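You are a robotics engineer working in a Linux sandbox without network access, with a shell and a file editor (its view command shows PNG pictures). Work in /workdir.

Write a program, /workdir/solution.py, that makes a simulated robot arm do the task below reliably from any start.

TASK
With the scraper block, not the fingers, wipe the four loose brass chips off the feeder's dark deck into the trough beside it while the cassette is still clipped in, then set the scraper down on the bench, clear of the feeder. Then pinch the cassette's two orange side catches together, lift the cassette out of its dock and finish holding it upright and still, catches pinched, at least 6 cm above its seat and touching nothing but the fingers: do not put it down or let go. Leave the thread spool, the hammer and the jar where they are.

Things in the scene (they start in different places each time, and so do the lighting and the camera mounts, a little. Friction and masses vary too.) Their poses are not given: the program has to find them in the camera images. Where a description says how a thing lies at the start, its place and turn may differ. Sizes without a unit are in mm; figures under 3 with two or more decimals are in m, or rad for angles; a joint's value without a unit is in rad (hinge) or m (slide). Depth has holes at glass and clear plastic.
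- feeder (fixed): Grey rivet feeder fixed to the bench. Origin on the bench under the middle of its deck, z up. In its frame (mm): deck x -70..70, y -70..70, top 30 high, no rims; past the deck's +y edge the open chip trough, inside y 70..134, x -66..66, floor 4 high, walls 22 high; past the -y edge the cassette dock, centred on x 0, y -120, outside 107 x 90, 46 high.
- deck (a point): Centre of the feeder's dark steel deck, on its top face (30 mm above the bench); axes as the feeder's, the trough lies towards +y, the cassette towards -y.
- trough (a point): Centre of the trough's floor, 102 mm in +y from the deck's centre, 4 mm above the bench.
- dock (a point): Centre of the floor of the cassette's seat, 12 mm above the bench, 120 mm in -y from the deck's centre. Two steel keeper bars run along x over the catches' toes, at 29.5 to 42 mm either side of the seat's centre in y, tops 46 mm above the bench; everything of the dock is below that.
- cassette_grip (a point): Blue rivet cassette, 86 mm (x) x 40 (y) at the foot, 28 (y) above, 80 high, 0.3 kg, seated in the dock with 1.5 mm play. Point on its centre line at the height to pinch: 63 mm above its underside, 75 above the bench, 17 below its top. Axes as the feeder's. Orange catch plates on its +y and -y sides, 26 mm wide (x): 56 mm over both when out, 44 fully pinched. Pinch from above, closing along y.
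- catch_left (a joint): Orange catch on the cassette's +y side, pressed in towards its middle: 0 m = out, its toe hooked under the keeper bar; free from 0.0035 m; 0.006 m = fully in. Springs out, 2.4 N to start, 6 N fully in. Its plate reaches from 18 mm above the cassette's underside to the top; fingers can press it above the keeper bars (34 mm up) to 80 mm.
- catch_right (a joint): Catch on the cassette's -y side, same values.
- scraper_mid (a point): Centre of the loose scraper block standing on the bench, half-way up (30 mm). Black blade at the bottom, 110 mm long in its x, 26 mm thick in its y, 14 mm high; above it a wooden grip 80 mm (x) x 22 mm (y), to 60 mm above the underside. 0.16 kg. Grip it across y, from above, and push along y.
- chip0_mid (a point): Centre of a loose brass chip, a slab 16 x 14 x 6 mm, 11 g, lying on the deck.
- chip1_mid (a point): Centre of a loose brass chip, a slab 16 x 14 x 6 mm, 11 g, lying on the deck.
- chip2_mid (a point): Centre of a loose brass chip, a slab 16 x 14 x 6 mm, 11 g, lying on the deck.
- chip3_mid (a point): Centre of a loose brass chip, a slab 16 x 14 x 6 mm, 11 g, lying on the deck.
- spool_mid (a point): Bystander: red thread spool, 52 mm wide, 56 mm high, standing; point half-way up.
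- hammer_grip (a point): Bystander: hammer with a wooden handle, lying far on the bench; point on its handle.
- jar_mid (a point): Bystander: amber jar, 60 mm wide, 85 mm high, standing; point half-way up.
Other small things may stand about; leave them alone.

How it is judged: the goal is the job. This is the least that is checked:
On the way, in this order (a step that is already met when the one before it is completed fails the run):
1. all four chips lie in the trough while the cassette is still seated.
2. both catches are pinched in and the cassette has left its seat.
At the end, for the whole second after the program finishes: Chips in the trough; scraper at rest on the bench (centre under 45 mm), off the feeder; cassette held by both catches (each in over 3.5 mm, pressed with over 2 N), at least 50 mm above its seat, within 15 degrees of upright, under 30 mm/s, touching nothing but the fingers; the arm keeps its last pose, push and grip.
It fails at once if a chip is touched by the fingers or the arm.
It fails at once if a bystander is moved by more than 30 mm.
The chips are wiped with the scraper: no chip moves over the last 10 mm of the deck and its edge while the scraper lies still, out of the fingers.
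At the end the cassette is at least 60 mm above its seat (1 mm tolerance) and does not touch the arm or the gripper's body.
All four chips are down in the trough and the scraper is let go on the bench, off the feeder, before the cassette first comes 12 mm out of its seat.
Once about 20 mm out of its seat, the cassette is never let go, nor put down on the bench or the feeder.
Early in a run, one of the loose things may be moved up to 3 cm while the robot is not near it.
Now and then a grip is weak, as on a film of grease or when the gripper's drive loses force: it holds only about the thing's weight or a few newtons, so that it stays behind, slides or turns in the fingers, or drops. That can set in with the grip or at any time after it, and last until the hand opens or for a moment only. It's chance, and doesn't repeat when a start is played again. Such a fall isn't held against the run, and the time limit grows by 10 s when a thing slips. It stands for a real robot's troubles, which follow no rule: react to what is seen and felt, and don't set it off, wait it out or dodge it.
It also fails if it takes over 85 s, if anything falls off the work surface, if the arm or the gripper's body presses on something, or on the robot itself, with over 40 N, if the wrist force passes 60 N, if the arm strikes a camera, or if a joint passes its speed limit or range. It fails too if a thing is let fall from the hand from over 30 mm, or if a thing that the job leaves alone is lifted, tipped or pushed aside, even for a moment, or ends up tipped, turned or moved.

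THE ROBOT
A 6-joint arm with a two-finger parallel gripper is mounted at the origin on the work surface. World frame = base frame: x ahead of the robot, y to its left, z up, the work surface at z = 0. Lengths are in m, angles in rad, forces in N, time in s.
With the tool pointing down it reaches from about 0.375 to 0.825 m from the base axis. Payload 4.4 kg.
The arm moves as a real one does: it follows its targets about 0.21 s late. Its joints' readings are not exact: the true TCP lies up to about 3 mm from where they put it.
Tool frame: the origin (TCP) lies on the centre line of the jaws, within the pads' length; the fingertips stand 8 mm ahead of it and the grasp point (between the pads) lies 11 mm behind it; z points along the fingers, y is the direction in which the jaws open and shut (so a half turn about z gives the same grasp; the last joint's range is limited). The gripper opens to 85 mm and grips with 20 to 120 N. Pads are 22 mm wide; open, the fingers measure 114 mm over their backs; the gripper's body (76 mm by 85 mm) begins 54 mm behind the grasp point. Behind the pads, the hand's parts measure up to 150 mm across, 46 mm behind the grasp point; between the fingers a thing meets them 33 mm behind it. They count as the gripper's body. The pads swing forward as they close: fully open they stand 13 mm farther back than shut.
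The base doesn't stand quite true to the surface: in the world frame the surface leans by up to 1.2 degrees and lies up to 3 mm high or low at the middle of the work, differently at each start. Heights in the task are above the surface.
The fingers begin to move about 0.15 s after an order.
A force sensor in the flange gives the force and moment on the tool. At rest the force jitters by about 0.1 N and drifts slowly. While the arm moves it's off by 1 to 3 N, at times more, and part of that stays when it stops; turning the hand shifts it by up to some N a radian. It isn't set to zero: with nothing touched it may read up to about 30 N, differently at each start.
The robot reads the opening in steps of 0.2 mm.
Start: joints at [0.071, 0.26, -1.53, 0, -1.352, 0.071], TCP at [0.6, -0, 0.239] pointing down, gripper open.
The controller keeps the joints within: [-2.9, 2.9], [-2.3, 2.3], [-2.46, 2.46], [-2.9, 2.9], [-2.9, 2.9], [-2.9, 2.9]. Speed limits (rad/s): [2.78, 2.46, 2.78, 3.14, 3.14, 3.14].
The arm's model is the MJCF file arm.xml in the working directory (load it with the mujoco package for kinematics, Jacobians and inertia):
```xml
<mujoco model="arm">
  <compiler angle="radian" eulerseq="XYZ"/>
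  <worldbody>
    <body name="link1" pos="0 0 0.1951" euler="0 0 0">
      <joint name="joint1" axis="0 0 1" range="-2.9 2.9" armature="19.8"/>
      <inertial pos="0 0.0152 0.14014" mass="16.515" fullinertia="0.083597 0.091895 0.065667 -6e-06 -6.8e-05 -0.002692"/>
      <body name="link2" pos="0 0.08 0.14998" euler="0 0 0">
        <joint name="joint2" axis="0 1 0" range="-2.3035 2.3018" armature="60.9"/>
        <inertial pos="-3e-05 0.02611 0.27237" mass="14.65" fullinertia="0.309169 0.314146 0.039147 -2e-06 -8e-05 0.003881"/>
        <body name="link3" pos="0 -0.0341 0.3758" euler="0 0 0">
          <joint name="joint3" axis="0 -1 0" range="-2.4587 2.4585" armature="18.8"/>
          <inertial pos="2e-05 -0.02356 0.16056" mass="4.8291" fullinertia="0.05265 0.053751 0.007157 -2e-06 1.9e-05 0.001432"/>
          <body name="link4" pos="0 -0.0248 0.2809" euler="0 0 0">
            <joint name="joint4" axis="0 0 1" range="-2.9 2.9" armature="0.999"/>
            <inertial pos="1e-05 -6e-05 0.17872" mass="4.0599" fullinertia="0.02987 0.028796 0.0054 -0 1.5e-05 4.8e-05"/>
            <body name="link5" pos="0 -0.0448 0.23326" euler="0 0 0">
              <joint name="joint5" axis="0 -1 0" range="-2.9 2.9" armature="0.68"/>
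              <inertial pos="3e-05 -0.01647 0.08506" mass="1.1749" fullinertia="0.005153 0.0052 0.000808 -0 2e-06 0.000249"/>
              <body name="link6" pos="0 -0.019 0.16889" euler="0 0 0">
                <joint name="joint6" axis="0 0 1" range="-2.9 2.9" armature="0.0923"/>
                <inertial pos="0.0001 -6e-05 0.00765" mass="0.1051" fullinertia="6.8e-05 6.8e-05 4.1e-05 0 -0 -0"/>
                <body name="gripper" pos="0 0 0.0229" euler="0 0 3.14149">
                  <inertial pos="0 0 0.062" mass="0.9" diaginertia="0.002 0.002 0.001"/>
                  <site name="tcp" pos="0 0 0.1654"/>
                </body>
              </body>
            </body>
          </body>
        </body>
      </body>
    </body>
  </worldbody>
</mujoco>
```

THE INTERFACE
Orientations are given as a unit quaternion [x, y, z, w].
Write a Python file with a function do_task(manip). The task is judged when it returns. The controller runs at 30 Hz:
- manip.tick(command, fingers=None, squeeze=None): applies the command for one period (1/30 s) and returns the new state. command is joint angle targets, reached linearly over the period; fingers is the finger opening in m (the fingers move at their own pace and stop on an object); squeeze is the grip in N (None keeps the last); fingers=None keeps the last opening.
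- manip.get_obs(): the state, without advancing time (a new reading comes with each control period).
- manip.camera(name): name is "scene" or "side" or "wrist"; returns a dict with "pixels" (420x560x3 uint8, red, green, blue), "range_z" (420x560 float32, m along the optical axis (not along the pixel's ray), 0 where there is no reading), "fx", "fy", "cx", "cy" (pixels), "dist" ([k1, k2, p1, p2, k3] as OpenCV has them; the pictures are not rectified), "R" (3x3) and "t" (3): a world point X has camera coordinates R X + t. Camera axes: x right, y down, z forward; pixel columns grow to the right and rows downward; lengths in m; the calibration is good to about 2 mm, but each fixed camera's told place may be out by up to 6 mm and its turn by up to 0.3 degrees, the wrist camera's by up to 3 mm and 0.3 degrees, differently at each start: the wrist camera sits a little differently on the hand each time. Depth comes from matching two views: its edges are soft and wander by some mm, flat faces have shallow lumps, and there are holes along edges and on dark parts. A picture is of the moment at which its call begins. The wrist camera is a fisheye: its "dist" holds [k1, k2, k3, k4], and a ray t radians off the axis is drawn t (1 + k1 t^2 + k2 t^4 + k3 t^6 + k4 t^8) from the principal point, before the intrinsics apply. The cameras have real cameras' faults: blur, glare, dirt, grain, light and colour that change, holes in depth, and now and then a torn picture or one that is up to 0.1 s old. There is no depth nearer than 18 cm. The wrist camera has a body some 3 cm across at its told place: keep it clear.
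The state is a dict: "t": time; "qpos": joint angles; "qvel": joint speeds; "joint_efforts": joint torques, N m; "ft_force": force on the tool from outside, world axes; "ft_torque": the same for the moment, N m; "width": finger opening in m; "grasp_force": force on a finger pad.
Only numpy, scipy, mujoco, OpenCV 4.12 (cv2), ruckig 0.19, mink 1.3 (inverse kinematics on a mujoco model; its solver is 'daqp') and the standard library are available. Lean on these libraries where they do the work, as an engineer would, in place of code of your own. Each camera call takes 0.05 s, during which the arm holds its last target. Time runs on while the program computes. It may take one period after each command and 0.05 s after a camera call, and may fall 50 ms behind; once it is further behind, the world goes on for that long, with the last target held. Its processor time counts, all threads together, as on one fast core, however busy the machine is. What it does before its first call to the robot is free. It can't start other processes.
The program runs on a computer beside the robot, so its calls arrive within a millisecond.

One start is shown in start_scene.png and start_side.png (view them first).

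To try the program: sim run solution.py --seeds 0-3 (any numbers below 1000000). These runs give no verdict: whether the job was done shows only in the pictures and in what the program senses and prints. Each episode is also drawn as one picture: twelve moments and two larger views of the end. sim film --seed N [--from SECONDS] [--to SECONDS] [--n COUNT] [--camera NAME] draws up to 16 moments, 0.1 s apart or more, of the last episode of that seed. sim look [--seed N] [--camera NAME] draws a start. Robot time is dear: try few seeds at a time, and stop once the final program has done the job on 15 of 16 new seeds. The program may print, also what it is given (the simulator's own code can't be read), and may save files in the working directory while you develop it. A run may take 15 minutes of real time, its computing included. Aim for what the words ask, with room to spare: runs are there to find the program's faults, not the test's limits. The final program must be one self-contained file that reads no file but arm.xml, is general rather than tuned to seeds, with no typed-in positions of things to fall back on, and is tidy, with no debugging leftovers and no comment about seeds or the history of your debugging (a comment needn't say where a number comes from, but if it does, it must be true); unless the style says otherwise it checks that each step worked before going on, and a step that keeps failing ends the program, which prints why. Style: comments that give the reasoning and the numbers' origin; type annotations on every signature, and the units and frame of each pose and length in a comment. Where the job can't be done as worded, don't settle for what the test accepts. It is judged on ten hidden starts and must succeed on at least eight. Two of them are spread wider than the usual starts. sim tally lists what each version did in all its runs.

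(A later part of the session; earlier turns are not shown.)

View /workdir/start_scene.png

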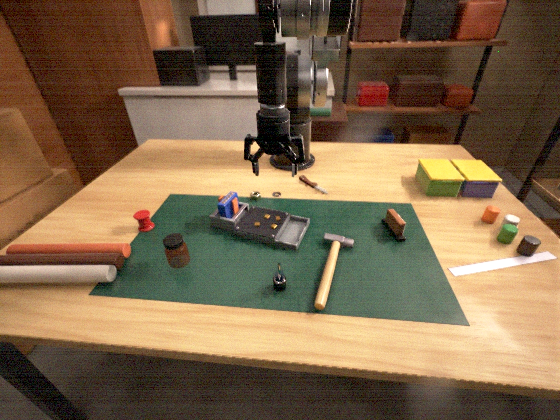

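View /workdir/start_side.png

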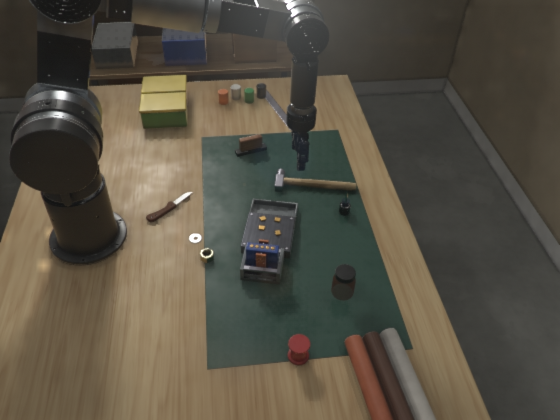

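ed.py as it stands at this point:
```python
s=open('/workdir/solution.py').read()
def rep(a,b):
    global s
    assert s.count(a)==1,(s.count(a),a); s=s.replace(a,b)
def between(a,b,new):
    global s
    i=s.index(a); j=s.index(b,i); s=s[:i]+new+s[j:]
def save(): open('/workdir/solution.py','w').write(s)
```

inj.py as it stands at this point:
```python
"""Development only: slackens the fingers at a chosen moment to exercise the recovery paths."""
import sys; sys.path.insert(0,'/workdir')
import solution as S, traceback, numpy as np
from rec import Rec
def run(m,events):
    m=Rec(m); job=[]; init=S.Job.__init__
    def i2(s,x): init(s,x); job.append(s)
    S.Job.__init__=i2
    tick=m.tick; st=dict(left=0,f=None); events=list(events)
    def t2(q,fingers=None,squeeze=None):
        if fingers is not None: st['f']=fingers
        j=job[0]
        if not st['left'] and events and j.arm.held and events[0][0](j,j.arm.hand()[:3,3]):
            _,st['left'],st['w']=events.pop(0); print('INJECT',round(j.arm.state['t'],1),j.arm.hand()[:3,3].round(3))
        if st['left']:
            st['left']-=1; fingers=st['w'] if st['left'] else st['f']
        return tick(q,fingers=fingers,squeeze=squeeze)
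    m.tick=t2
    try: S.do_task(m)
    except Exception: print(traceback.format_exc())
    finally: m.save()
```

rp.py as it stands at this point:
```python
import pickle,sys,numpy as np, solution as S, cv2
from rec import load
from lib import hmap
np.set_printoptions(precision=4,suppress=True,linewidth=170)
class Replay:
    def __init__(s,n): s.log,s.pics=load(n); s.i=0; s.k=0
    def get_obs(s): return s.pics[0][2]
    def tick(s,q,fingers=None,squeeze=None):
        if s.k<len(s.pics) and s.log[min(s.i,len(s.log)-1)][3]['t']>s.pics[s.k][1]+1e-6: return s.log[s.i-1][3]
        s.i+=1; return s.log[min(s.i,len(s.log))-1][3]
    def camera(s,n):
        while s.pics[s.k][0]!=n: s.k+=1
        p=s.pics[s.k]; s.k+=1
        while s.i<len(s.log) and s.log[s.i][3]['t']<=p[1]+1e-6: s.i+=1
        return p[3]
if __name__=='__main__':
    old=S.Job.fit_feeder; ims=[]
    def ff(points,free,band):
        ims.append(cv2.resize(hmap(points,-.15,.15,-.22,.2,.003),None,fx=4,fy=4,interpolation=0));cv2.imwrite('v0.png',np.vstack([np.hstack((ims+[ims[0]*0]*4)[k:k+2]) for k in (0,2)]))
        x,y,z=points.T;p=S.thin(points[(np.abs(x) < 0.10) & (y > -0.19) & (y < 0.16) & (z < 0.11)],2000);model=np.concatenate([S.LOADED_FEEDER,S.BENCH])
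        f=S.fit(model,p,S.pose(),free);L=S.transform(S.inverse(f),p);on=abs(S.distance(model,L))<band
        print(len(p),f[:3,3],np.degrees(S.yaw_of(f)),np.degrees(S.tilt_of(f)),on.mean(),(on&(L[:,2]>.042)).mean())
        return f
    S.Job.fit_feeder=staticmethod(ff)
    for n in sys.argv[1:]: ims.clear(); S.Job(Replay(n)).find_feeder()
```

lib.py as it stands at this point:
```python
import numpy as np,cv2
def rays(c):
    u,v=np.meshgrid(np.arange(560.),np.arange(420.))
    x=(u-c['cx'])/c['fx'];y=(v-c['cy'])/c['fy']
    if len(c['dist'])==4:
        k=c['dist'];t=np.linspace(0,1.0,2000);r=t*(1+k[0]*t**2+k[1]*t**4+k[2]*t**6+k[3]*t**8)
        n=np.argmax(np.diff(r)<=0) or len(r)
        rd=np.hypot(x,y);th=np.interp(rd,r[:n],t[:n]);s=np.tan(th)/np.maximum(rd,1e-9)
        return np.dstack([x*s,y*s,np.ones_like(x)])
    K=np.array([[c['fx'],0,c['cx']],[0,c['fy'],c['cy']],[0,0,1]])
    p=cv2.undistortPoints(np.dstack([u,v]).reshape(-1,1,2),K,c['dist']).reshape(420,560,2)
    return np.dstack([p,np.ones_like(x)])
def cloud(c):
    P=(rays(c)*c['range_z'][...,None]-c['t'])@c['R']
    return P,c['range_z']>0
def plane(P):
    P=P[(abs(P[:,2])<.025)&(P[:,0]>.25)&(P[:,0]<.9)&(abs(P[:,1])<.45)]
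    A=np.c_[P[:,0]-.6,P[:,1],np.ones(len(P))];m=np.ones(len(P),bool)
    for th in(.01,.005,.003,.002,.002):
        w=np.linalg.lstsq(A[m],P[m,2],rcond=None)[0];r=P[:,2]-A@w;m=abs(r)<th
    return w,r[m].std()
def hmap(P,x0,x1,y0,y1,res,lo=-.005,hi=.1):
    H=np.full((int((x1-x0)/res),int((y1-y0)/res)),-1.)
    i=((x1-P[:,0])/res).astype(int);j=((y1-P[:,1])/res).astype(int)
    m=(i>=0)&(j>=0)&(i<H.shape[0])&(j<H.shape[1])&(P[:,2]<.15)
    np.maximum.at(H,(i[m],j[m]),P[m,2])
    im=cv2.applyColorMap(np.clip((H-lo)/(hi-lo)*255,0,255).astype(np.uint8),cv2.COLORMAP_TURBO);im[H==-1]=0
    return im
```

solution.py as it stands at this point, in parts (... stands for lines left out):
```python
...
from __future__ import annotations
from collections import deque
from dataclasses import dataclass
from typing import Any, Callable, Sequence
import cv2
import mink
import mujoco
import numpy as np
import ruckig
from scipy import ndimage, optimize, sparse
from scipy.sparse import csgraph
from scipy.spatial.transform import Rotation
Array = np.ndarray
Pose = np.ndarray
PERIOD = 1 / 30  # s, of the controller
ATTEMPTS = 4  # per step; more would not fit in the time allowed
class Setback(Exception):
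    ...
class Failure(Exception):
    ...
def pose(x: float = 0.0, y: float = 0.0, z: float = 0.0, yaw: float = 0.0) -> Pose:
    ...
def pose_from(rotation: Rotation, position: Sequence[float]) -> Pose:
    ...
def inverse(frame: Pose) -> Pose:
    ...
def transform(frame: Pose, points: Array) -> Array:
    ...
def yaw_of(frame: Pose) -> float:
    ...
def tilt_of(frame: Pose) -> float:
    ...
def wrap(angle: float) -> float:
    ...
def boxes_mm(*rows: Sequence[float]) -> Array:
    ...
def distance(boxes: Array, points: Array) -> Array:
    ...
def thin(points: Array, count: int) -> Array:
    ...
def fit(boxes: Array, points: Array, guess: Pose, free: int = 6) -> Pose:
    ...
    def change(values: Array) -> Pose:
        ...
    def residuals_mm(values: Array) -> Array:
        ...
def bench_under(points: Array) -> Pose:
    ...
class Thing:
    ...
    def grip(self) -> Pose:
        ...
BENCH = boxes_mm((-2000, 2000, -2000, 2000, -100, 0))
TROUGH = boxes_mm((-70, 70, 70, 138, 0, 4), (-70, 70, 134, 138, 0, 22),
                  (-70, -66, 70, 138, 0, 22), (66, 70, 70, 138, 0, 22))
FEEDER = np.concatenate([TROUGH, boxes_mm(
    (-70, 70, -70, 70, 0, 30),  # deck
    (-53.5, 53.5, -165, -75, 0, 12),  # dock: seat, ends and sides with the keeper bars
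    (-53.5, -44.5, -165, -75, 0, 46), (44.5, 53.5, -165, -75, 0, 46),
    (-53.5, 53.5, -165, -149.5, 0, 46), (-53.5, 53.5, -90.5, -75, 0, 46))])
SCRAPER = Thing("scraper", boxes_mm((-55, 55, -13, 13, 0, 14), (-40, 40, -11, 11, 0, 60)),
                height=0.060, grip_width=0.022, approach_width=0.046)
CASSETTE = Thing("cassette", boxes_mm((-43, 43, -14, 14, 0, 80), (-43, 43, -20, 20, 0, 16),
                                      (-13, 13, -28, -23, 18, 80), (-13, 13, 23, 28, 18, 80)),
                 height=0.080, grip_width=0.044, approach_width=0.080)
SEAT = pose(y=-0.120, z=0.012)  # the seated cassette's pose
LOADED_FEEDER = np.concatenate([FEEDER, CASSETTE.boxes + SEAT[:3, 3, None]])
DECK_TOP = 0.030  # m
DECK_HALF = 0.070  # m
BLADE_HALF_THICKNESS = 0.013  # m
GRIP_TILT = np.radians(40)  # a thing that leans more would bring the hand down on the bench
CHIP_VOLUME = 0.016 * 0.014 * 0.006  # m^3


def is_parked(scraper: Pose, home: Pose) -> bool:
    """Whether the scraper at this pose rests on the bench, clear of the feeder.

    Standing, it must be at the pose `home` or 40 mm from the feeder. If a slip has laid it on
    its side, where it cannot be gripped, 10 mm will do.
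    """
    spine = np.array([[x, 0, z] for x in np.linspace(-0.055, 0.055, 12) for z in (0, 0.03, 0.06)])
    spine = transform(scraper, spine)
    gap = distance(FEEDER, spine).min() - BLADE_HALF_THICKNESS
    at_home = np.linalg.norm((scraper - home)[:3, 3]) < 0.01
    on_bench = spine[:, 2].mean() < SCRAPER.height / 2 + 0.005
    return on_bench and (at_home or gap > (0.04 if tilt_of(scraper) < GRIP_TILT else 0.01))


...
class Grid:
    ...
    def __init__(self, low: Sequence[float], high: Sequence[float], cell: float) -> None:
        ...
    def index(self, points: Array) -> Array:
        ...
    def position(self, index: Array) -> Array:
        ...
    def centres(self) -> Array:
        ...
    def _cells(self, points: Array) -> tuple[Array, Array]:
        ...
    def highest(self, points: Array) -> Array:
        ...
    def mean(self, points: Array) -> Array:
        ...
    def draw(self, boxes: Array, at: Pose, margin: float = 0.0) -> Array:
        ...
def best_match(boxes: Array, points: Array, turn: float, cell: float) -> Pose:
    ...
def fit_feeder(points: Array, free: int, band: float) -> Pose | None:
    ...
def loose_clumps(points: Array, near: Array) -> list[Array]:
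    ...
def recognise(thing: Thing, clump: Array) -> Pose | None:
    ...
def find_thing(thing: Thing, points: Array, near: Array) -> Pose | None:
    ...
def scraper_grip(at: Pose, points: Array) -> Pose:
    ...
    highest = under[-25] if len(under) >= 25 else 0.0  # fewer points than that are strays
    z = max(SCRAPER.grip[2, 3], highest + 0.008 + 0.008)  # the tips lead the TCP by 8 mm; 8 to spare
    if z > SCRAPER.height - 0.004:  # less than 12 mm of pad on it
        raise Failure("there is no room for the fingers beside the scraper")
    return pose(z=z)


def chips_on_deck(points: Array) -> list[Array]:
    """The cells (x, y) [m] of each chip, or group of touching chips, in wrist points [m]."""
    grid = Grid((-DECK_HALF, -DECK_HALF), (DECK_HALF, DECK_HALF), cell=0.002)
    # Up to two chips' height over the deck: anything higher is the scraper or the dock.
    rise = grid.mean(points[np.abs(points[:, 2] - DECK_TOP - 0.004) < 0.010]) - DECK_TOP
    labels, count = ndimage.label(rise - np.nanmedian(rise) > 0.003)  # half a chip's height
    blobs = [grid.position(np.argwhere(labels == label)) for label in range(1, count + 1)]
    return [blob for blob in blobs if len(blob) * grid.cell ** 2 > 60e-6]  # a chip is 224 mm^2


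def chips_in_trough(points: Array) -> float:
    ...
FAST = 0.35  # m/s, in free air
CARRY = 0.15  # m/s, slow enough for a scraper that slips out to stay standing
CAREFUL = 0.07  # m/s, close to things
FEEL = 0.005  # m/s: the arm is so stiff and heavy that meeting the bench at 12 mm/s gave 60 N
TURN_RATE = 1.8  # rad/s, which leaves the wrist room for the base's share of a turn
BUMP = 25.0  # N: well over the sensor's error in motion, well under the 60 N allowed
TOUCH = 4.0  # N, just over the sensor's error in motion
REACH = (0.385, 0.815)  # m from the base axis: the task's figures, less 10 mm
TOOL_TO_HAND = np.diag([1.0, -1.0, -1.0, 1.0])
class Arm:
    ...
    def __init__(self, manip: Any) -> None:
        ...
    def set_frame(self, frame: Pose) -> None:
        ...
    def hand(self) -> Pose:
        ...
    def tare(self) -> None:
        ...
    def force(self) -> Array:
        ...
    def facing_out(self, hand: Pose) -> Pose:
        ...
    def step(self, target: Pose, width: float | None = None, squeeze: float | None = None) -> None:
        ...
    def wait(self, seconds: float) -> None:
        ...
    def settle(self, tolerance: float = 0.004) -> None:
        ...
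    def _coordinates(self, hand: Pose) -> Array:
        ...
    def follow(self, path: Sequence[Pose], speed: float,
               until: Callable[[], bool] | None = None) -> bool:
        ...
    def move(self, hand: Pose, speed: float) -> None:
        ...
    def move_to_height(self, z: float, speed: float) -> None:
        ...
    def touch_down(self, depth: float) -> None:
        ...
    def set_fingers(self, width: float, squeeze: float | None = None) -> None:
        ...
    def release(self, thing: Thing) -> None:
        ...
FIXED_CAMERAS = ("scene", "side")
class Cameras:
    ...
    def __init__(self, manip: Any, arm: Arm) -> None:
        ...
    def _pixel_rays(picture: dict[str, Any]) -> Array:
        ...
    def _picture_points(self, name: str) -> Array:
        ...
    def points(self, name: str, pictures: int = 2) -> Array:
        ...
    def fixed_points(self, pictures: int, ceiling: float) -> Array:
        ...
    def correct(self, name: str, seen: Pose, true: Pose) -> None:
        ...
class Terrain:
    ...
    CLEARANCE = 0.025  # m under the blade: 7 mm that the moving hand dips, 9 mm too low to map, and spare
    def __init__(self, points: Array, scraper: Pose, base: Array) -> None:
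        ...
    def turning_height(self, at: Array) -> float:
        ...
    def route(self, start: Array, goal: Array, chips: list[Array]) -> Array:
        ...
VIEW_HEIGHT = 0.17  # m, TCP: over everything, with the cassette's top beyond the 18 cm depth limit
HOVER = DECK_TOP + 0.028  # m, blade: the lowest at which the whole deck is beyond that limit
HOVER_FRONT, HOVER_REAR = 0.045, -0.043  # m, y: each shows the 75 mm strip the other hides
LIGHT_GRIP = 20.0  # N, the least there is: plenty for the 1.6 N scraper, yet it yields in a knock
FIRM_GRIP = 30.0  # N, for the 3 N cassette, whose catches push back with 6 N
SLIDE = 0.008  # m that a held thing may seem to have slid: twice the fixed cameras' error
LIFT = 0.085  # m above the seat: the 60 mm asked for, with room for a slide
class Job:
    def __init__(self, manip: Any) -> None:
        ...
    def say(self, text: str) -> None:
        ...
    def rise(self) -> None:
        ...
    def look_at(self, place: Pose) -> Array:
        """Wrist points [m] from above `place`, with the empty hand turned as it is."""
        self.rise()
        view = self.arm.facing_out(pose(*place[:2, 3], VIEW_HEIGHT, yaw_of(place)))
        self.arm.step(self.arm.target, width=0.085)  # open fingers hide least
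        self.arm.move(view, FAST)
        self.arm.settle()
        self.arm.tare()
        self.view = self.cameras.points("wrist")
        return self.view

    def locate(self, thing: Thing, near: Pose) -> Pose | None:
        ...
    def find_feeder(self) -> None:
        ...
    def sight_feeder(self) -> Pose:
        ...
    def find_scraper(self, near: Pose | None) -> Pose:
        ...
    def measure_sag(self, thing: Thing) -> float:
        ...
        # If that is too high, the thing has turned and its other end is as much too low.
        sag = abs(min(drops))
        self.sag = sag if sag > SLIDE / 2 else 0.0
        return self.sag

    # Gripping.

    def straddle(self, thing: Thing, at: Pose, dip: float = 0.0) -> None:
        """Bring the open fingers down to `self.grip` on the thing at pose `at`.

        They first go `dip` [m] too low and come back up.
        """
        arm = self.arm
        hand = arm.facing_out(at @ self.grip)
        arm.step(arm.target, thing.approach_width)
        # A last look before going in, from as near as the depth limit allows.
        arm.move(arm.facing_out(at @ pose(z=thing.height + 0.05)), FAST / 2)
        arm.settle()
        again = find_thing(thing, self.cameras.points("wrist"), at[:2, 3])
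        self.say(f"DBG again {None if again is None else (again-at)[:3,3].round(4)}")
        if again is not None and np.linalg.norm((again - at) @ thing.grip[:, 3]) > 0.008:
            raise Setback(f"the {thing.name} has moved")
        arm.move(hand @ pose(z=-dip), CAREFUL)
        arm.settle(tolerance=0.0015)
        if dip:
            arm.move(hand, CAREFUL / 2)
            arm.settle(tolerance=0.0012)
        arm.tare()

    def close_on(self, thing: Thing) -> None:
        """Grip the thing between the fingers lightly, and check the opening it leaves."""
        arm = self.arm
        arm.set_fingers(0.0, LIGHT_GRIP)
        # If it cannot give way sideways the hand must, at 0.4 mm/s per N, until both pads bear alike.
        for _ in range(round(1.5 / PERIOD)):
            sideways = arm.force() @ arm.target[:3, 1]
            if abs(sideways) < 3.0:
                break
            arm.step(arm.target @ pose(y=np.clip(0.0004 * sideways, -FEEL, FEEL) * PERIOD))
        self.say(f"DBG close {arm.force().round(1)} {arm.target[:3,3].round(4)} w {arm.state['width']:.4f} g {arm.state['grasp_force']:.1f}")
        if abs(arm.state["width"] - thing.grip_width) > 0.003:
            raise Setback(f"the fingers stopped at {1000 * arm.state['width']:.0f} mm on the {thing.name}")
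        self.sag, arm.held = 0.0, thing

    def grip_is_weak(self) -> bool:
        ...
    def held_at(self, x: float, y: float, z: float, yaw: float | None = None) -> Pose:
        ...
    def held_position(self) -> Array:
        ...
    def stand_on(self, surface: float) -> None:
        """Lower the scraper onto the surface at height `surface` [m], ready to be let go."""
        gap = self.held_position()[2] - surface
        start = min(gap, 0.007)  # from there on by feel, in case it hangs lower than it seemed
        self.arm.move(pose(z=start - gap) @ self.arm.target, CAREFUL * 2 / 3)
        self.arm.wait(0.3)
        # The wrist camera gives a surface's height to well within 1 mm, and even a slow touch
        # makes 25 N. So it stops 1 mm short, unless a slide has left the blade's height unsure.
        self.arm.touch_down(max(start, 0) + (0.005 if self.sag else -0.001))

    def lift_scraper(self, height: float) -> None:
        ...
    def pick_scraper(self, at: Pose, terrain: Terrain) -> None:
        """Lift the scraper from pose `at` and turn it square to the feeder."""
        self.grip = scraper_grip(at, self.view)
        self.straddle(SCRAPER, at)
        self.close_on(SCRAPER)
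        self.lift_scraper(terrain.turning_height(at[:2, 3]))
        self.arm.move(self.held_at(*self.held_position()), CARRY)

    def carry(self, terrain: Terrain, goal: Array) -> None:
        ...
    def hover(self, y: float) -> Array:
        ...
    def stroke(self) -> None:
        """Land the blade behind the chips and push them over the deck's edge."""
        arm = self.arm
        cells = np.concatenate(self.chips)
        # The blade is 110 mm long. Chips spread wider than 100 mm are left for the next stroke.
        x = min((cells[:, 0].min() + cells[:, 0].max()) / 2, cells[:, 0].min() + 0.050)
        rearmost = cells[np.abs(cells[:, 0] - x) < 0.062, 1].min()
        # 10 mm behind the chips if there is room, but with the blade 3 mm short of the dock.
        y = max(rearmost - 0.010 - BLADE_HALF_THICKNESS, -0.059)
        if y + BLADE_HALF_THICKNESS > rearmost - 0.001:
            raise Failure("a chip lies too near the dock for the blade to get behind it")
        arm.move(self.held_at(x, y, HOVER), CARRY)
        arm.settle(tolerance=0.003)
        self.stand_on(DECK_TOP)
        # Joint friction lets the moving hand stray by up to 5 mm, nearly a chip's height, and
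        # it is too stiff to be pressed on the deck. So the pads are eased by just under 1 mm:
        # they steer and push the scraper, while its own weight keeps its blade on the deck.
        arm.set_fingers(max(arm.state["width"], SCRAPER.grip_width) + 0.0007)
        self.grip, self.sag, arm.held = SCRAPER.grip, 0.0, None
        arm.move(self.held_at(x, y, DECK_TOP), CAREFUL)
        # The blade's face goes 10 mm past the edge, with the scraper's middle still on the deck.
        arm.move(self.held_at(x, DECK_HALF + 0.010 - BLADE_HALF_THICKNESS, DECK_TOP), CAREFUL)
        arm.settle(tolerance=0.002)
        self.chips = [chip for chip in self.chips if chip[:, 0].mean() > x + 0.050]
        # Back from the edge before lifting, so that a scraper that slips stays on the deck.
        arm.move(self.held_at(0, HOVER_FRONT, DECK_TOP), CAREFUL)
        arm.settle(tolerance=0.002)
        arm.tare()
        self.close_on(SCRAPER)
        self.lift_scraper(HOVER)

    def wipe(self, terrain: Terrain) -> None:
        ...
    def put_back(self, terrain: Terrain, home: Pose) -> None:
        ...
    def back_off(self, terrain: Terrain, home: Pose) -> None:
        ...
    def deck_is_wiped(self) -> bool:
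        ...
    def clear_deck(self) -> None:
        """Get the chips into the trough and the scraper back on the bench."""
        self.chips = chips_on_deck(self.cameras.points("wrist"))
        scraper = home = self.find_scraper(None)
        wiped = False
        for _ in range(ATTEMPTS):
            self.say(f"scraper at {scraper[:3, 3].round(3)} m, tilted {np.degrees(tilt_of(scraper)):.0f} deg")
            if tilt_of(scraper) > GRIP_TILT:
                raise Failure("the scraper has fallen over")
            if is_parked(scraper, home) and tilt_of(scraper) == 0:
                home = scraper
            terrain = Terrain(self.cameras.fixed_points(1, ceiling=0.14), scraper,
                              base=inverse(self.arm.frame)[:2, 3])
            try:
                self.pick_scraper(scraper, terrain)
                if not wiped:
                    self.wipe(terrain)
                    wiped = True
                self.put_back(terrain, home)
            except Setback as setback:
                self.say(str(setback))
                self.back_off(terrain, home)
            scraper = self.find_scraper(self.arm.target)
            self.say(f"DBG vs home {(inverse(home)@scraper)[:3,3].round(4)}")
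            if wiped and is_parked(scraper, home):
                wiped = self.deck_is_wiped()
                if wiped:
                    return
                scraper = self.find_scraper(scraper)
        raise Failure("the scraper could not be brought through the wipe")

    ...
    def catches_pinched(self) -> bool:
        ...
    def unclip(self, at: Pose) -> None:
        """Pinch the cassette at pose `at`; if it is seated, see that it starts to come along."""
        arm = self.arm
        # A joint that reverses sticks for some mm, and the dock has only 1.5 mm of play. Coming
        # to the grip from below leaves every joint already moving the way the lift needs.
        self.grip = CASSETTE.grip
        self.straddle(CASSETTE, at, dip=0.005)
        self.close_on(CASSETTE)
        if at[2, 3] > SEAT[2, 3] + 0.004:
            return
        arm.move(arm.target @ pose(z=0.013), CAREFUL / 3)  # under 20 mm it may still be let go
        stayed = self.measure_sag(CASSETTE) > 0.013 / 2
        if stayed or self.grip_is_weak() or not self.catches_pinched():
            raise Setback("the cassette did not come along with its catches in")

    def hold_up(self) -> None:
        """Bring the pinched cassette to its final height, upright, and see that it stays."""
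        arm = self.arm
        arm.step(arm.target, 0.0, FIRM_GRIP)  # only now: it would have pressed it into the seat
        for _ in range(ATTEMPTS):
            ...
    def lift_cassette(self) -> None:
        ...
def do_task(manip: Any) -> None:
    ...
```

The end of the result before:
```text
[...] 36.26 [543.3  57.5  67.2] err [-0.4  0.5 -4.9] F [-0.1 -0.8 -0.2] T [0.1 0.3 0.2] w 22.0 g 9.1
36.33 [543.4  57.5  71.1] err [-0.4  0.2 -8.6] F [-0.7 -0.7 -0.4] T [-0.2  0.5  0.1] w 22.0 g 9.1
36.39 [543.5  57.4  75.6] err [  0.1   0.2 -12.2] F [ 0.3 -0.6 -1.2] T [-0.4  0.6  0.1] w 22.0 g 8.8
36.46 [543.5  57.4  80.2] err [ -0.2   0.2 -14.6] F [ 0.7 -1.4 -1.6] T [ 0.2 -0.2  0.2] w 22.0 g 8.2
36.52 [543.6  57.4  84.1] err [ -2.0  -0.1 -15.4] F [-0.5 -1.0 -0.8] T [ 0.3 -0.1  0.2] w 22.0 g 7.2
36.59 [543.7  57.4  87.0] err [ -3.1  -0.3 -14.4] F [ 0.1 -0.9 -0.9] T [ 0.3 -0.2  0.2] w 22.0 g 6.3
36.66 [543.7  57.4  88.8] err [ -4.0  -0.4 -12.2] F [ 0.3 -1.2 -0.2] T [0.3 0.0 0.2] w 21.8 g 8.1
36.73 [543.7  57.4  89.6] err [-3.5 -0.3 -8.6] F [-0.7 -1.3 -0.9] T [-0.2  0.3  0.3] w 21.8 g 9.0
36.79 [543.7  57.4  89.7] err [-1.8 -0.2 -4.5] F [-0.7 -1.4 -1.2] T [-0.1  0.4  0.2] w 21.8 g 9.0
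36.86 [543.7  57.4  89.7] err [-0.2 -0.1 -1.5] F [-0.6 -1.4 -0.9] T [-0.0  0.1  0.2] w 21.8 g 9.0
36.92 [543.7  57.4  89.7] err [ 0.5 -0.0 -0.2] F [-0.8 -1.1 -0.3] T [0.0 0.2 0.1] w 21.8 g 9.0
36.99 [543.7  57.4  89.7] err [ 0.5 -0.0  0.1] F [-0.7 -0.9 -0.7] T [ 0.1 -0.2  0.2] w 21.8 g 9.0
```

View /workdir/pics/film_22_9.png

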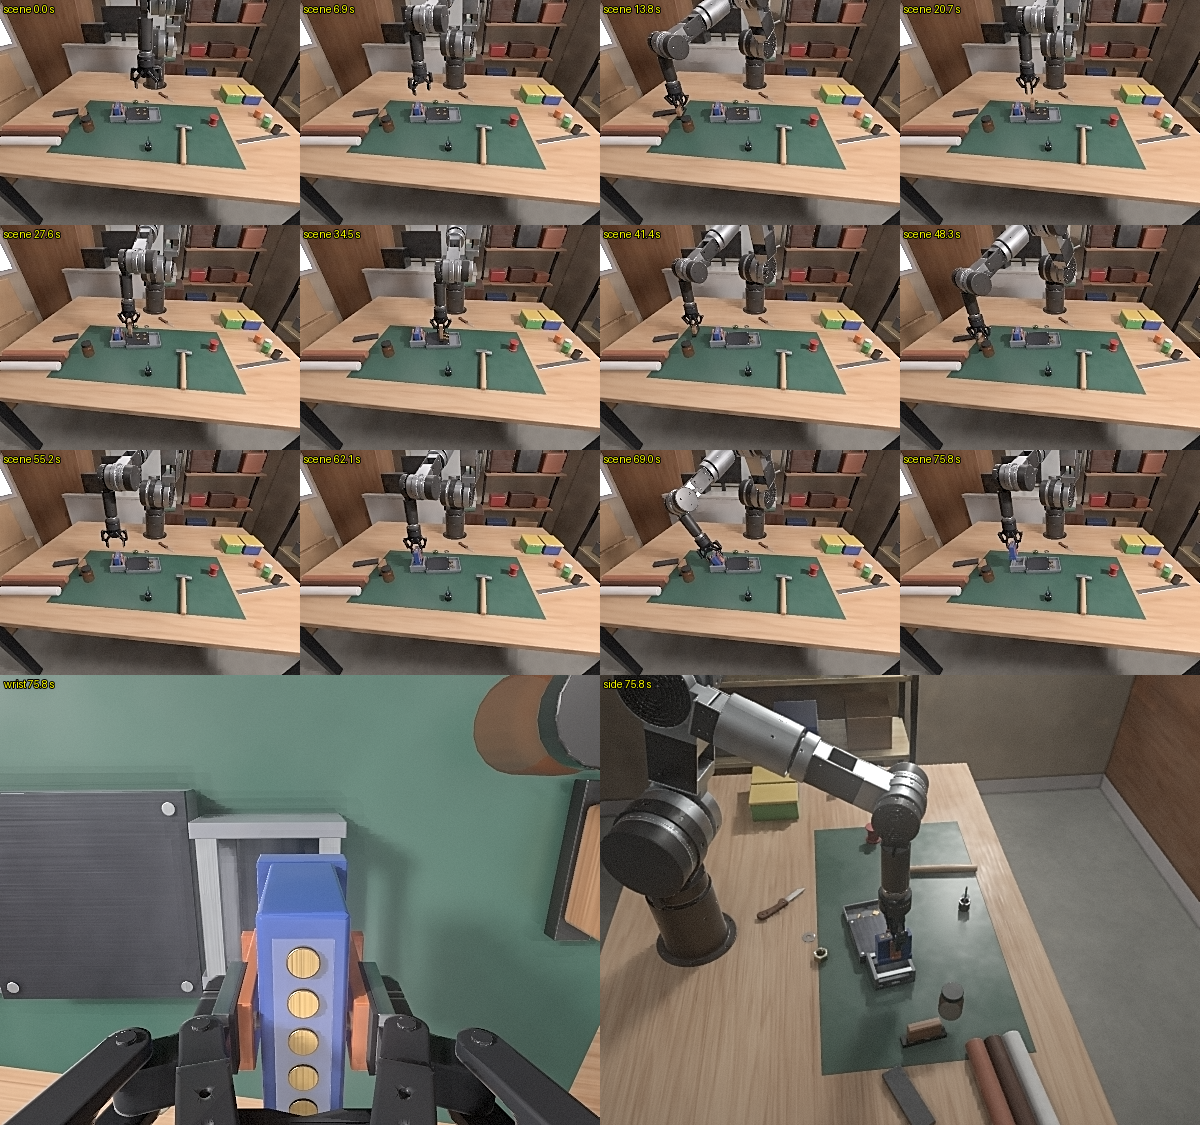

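```bash
cd /workdir; python - <<'E'
from ed import *
between('    def straddle(',"        arm.step(arm.target, thing.approach_width)",'''    def straddle(self, thing: Thing, at: Pose, grip: Pose) -> None:
        """Bring the open hand down to the pose `grip`, in the frame of the thing at pose `at`."""
        arm = self.arm
''')
between("        arm.move(hand @ pose(z=-dip)","        arm.tare()\n\n    def close_on",'''        arm.move(arm.facing_out(at @ grip), CAREFUL)
        arm.settle(tolerance=0.0015)
''')
rep("self.straddle(SCRAPER, at)","self.straddle(SCRAPER, at, self.grip)")
rep("abs(sideways) < 3.0","abs(sideways) < 6.0")
rep("at 0.4 mm/s per N, until both pads bear alike.","at 0.4 mm/s per N, until the side load is small.")
between("        # A joint that reverses sticks","        if stayed or",'''        self.grip = CASSETTE.grip
        self.straddle(CASSETTE, at, self.grip @ pose(z=-0.002))
        # Closing pads swing forward, and a full pinch would press it into its seat with 30 N.
        # So the catches are first pushed in 5 mm, against their springs alone, and it is eased
        # up 4 mm. That also gets the joints' sticking on reversal over with before the lift.
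        arm.set_fingers(CASSETTE.grip_width + 0.002, LIGHT_GRIP)
        arm.move(arm.target @ pose(z=0.004), CAREFUL / 3)
        arm.settle(tolerance=0.0012)
        self.close_on(CASSETTE)
        if at[2, 3] > SEAT[2, 3] + 0.004:  # after a fall it sits too high for a trial lift
            return
        # A trial lift to 15 mm at the most; under 20 mm it may still be let go.
        arm.move(arm.target @ pose(z=0.011), CAREFUL / 3)
        stayed = self.measure_sag(CASSETTE) > SLIDE
''')
rep("(0.005 if self.sag else -0.001))","(0.005 if self.sag else -0.0015))")
rep("to well within 1 mm, and even a slow touch\n        # makes 25 N. So it stops 1 mm short,","to about 1 mm, and even a slow touch makes\n        # 25 N. So it stops 1.5 mm short,")
rep("the blade 3 mm short of the dock","the blade 4 mm short of the dock")
rep("-0.059)","-0.058)")
rep("arm.settle(tolerance=0.003)\n        self.stand_on","arm.settle(tolerance=0.002)\n        self.stand_on")
rep("        wiped = False\n","")
rep('''                if not wiped:
                    self.wipe(terrain)
                    wiped = True
''','''                if self.chips:
                    self.wipe(terrain)
''')
rep('''            if wiped and is_parked(scraper, home):
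                wiped = self.deck_is_wiped()
                if wiped:
                    return
''','''            if not self.chips and is_parked(scraper, home):
                if self.deck_is_wiped():
                    return
''')
save()
E
cat > injB.py <<'E'
import sys; sys.path.insert(0,'/workdir')
from inj import *
old=S.Job.stroke
def st(s):
    s.chips.append(np.array([[.060,-.040]])); old(s); s.chips=[]
S.Job.stroke=st
def do_task(m): run(m,[])
E
time sim run injB.py --seeds 12-14 | grep -v route| cut -c1-260
```

```text
seed 12: ran (56.21 s, 1.44 s of it while the program computed)
  peaks (forces smoothed over 0.04 s; joint_speed as a share of its limit): {'wrist_N': 10.93, 'joint_speed': 0.57}
  printed:
    log 44148
      5.4 s  feeder at [0.521 0.114 0.001] m, turned -11 deg
      8.9 s  scraper at [-0.072 -0.365 -0.002] m, tilted 0 deg
     10.3 s  DBG again [ 0.0038 -0.002   0.    ]
     12.7 s  DBG close [0.4 0.4 6.7] [-0.0721 -0.3655  0.0302] w 0.0218 g 22.5
     13.9 s  DBG slide [-0.0005 -0.001 ] [146, 237] w 0.0218 g 21.3
     19.7 s  DBG slide [0.0014 0.0009] [316, 138] w 0.0218 g 21.3
     20.6 s  DBG chips [([-0.02, 0.047], 228), ([-0.014, 0.006], 228), ([0.017, -0.003], 240), ([0.027, 0.046], 236), ([-0.023, 0.047], 232), ([-0.016, 0.006], 244), ([0.015, -0.002], 228), ([0.024, 0.047], 244)]
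    DBG touch 24.2417 0.0641 [-0.1  0.7  0.1]
     28.8 s  DBG close [-0.1  0.8  8.4] [-0.     0.045  0.062] w 0.0218 g 20.9
     29.9 s  DBG slide [0.0008 0.0145] [210, 53] w 0.0218 g 19.6
     30.2 s  DBG chips []
     36.5 s  DBG slide [0.0001 0.0002] [124, 173] w 0.0218 g 19.6
    DBG touch 39.575 0.0317 [-0.5 -0.3  1.3]
     41.8 s  DBG vs home [ 0.0048 -0.0024  0.    ]
     44.3 s  0 chips on the deck, 3.8 chips' volume in the trough
     44.3 s  DBG trough top 0.0202
     46.1 s  cassette at [-0.001  -0.1199  0.0117] m, tilted 0 deg 179.9
     47.1 s  DBG again [-0.0009 -0.0002 -0.0002]
     51.2 s  DBG close [ 0.1 -0.2 -3.5] [-0.    -0.12   0.066] w 0.0416 g 24.6
     52.2 s  DBG slide [-0.0001  0.0003] [404, 147] w 0.0416 g 24.6
     54.6 s  DBG slide [-0.0002 -0.0021] [425, 153] w 0.0408 g 34.0
     54.9 s  holding the cassette 85 mm above its seat
seed 13: ran (50.93 s, 1.23 s of it while the program computed)
  peaks (forces smoothed over 0.04 s; joint_speed as a share of its limit): {'wrist_N': 10.77, 'joint_speed': 0.66}
  printed:
    log 56529
      5.6 s  feeder at [0.489 0.127 0.003] m, turned -8 deg
      9.1 s  scraper at [-0.088  0.161  0.   ] m, tilted 0 deg
     10.5 s  DBG again [ 0.0001  0.0001 -0.    ]
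     12.7 s  DBG close [0.6 0.2 6.7] [-0.0885  0.1607  0.0395] w 0.0216 g 21.9
     14.0 s  DBG slide [0.003  0.0031] [260, 92] w 0.0216 g 20.8
     17.8 s  DBG slide [0.     0.0022] [285, 94] w 0.0216 g 20.8
     18.9 s  DBG chips [([-0.021, 0.035], 228), ([-0.015, 0.007], 232), ([0.016, -0.001], 228), ([0.019, 0.044], 240), ([-0.022, 0.035], 248), ([-0.016, 0.007], 232), ([0.015, -0.0], 208), ([0.018, 0.045], 248)]
    DBG touch 22.4917 0.0704 [-0.3  0.   0.5]
     27.3 s  DBG close [-0.3  0.6  9.7] [0.    0.045 0.062] w 0.0218 g 21.0
     28.4 s  DBG slide [0.0025 0.009 ] [208, 42] w 0.0218 g 19.6
     28.8 s  DBG chips []
     32.5 s  DBG slide [0.0029 0.007 ] [232, 42] w 0.0218 g 19.6
    DBG touch 35.7583 0.0341 [-0.8 -0.1  1.4]
     37.8 s  DBG vs home [-0.0054 -0.0018  0.0001]
     39.0 s  0 chips on the deck, 3.7 chips' volume in the trough
     39.0 s  DBG trough top 0.0115
     40.7 s  cassette at [-0.0003 -0.1192  0.0115] m, tilted 0 deg 179.5
     41.8 s  DBG again [-0.0001  0.0014 -0.0006]
     45.9 s  DBG close [ 0.4 -0.4 -3.5] [-0.    -0.12   0.066] w 0.0416 g 24.6
     47.0 s  DBG slide [-0.0001 -0.0028] [412, 157] w 0.0416 g 24.6
     49.3 s  DBG slide [-0.0004  0.0017] [374, 133] w 0.0408 g 34.1
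     49.6 s  holding the cassette 85 mm above its seat
seed 14: ran (64.03 s, 1.46 s of it while the program computed)
  peaks (forces smoothed over 0.04 s; joint_speed as a share of its limit): {'wrist_N': 30.38, 'joint_speed': 0.57}
  printed:
    log 63243
      5.2 s  feeder at [ 0.574  0.055 -0.001] m, turned 12 deg
      8.7 s  scraper at [-0.124  0.218  0.   ] m, tilted 0 deg
     10.1 s  DBG again [0.0006 0.0005 0.0002]
     12.5 s  DBG close [ 1.3 -0.4  7.3] [-0.1242  0.2185  0.0324] w 0.0218 g 22.2
     14.0 s  DBG slide [0.0154 0.0172] [180, 72] w 0.0216 g 27.4
    DBG touch 18.1917 0.0449 [-0.2 -3.1 18.3]
     18.7 s  the grip on the scraper did not hold
     20.7 s  DBG vs home [-0.0021  0.0031 -0.    ]
     20.7 s  scraper at [-0.122  0.215  0.   ] m, tilted 0 deg
     22.0 s  DBG again [0.0005 0.0003 0.0001]
     24.4 s  DBG close [0.2 1.3 7.1] [-0.1225  0.2152  0.0324] w 0.0218 g 21.8
     25.7 s  DBG slide [0.0028 0.0044] [231, 113] w 0.0218 g 20.6
     29.6 s  DBG slide [0.0001 0.0011] [271, 139] w 0.0218 g 20.6
     30.8 s  DBG chips [([-0.026, 0.042], 212), ([-0.022, 0.001], 240), ([0.022, 0.046], 244), ([0.025, 0.004], 240), ([-0.026, 0.044], 224), ([-0.023, 0.002], 256), ([0.022, 0.046], 252), ([0.025, 0.004], 224)]
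    DBG touch 35.225 0.0636 [ 0.   0.2 -0.3]
     39.6 s  DBG close [1.2 1.5 8.8] [0.    0.045 0.062] w 0.0218 g 20.7
     40.7 s  DBG slide [0.0023 0.005 ] [282, 116] w 0.0218 g 19.6
     41.0 s  DBG chips []
     44.7 s  DBG slide [0.0029 0.0068] [279, 80] w 0.0218 g 19.7
    DBG touch 47.8917 0.034 [ 0.2  0.1 -0.2]
     49.9 s  DBG vs home [-0.004   0.0033  0.    ]
     51.7 s  0 chips on the deck, 4.2 chips' volume in the trough
     51.7 s  DBG trough top 0.0232
     53.2 s  cassette at [-0.0002 -0.1217  0.0122] m, tilted 0 deg 179.9
     54.2 s  DBG again [-0.0002  0.0004  0.    ]
     59.1 s  DBG close [-3.   5.2 17.9] [-0.    -0.12   0.066] w 0.0428 g 17.9
     60.1 s  DBG slide [-0.001 -0.001] [264, 257] w 0.0422 g 21.0
     62.4 s  DBG slide [0.0001 0.0005] [282, 232] w 0.0408 g 34.0
     62.7 s  holding the cassette 85 mm above its seat
seed 12 drawn, picture: /workdir/pics/film_25_12.png
seed 13 drawn, picture: /workdir/pics/film_25_13.png
seed 14 drawn, picture: /workdir/pics/film_25_14.png
3 run

real	1m51.901s
user	0m0.049s
sys	0m0.013s
```

View /workdir/pics/film_25_13.png

```bash
cd /workdir; sim film --seed 14 --from 36 --to 52 --n 12 --camera wrist; ls pics | grep part
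```

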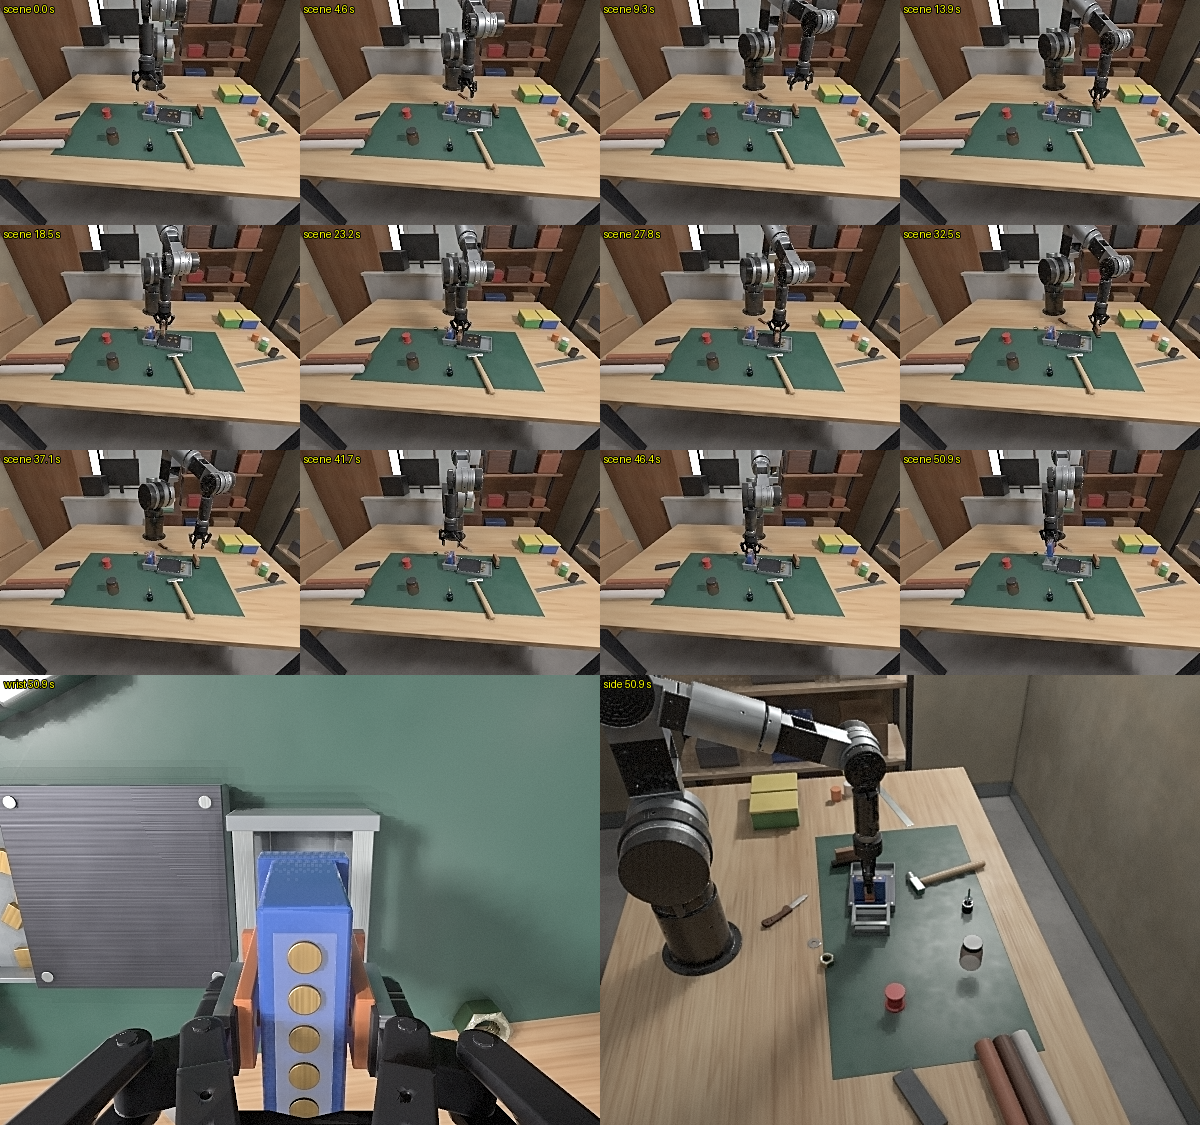

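```text
picture: /workdir/pics/part_2_14.png
part_0_2.png
part_1_9.png
part_2_14.png
```

View /workdir/pics/part_2_14.png

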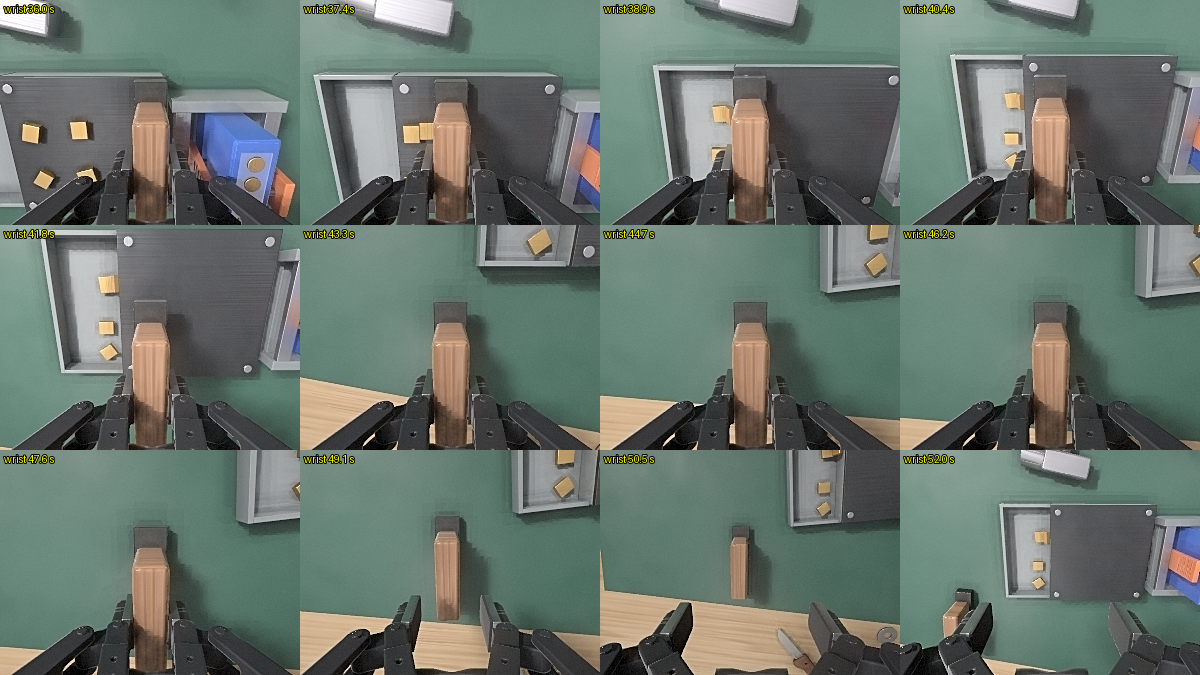

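```bash
cd /workdir; python - <<'E'
from ed import *
import ed
rep('''def chips_on_deck''','''def parking_place(at: Pose, points: Array, base: Array) -> Pose | None:
    """The roomy place on the bench nearest to the scraper standing at pose `at`, if any.

    The wrist points [m] are from above it, and `base` is the robot's xy [m].
    """
    grid = Grid((-0.16, -0.16), (0.16, 0.16), cell=0.005)  # in the scraper's frame
    local = transform(inverse(at), points[points[:, 2] < 0.12])
    heights = grid.mean(local)
    taken = heights - np.nanmedian(heights) > 0.002  # even a washer is in the way
    taken &= grid.draw(SCRAPER.boxes, pose(), margin=0.010) == 0
    taken |= grid.draw(FEEDER, pose(z=0.01) @ inverse(at), margin=0.025) > 0
    # 155 x 115 mm: 20 mm past the blade's ends, and room beside it for the opened hand.
    cramped = ndimage.maximum_filter(taken, (31, 23), mode="constant", cval=True)
    offsets = grid.centres()[~cramped]
    radius = np.linalg.norm(offsets @ at[:2, :2].T + at[:2, 3] - base, axis=1)
    offsets = offsets[(radius > REACH[0]) & (radius < REACH[1])]
    return at @ pose(*min(offsets, key=np.linalg.norm)) if len(offsets) else None


def chips_on_deck''')
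rep('''            if is_parked(scraper, home) and tilt_of(scraper) == 0:
                home = scraper
            terrain = Terrain(self.cameras.fixed_points(1, ceiling=0.14), scraper,
                              base=inverse(self.arm.frame)[:2, 3])
''','''            if tilt_of(scraper) == 0 and distance(FEEDER, scraper[None, :3, 3])[0] > 0.01:
                place = parking_place(scraper, self.view, base)  # it stands on the bench
                self.say(f"DBG park {None if place is None else (place-scraper)[:2,3].round(3)}")
                home = home if place is None else place
            terrain = Terrain(self.cameras.fixed_points(1, ceiling=0.14), scraper, base)
''')
rep('''        scraper = home = self.find_scraper(None)
''','''        base = inverse(self.arm.frame)[:2, 3]
        scraper = home = self.find_scraper(None)
''')
rep("pose(z=0.01) @ inverse(at), margin","inverse(at), margin")
rep("at the pose `home` or 40 mm from","at the pose `home` or 30 mm from"); rep("gap > (0.04 if","gap > (0.03 if")
save()
E
cat > pk.py <<'E'
import numpy as np,solution as S,cv2,sys
from rp import Replay
from lib import hmap
ims=[]
for n in sys.argv[1:]:
    j=S.Job(Replay(n));j.say=lambda s:0;j.find_feeder();j.cameras.points('wrist');at=j.find_scraper(None)
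    p=S.parking_place(at,j.view,S.inverse(j.arm.frame)[:2,3]);print(n,at[:3,3],None if p is None else (S.inverse(at)@p)[:2,3])
    im=hmap(S.transform(S.inverse(at),j.view),-.2,.2,-.2,.2,.002,-.002,.03);im=cv2.resize(im,None,fx=2,fy=2,interpolation=0)
    if p is not None:
        x,y=(S.inverse(at)@p)[:2,3]*1000;cv2.rectangle(im,(int(200-y-13),int(200-x-55)),(int(200-y+13),int(200-x+55)),(255,255,255))
    ims.append(im)
cv2.imwrite('v0.png',np.vstack([np.hstack(ims[k:k+4]) for k in range(0,len(ims),4)]))
E
python pk.py 56529 63243 44148 62361 48892 04186 77845 47766
```

View /workdir/v0.png

```text
56529 [-0.0871  0.1566  0.0005] [-0.    -0.065]
63243 [-0.1237  0.2193  0.0004] [ 0.   -0.01]
44148 [-0.0689 -0.367  -0.002 ] [-0.  0.]
62361 [ 0.0183 -0.3257 -0.0016] [0.025 0.   ]
48892 [-0.0236  0.2544  0.0008] [0. 0.]
04186 [-0.1435  0.2187  0.0009] [0. 0.]
77845 [-0.0112  0.3898  0.0016] [0. 0.]
47766 [-0.2195  0.2872  0.0007] [-0.  0.]
```

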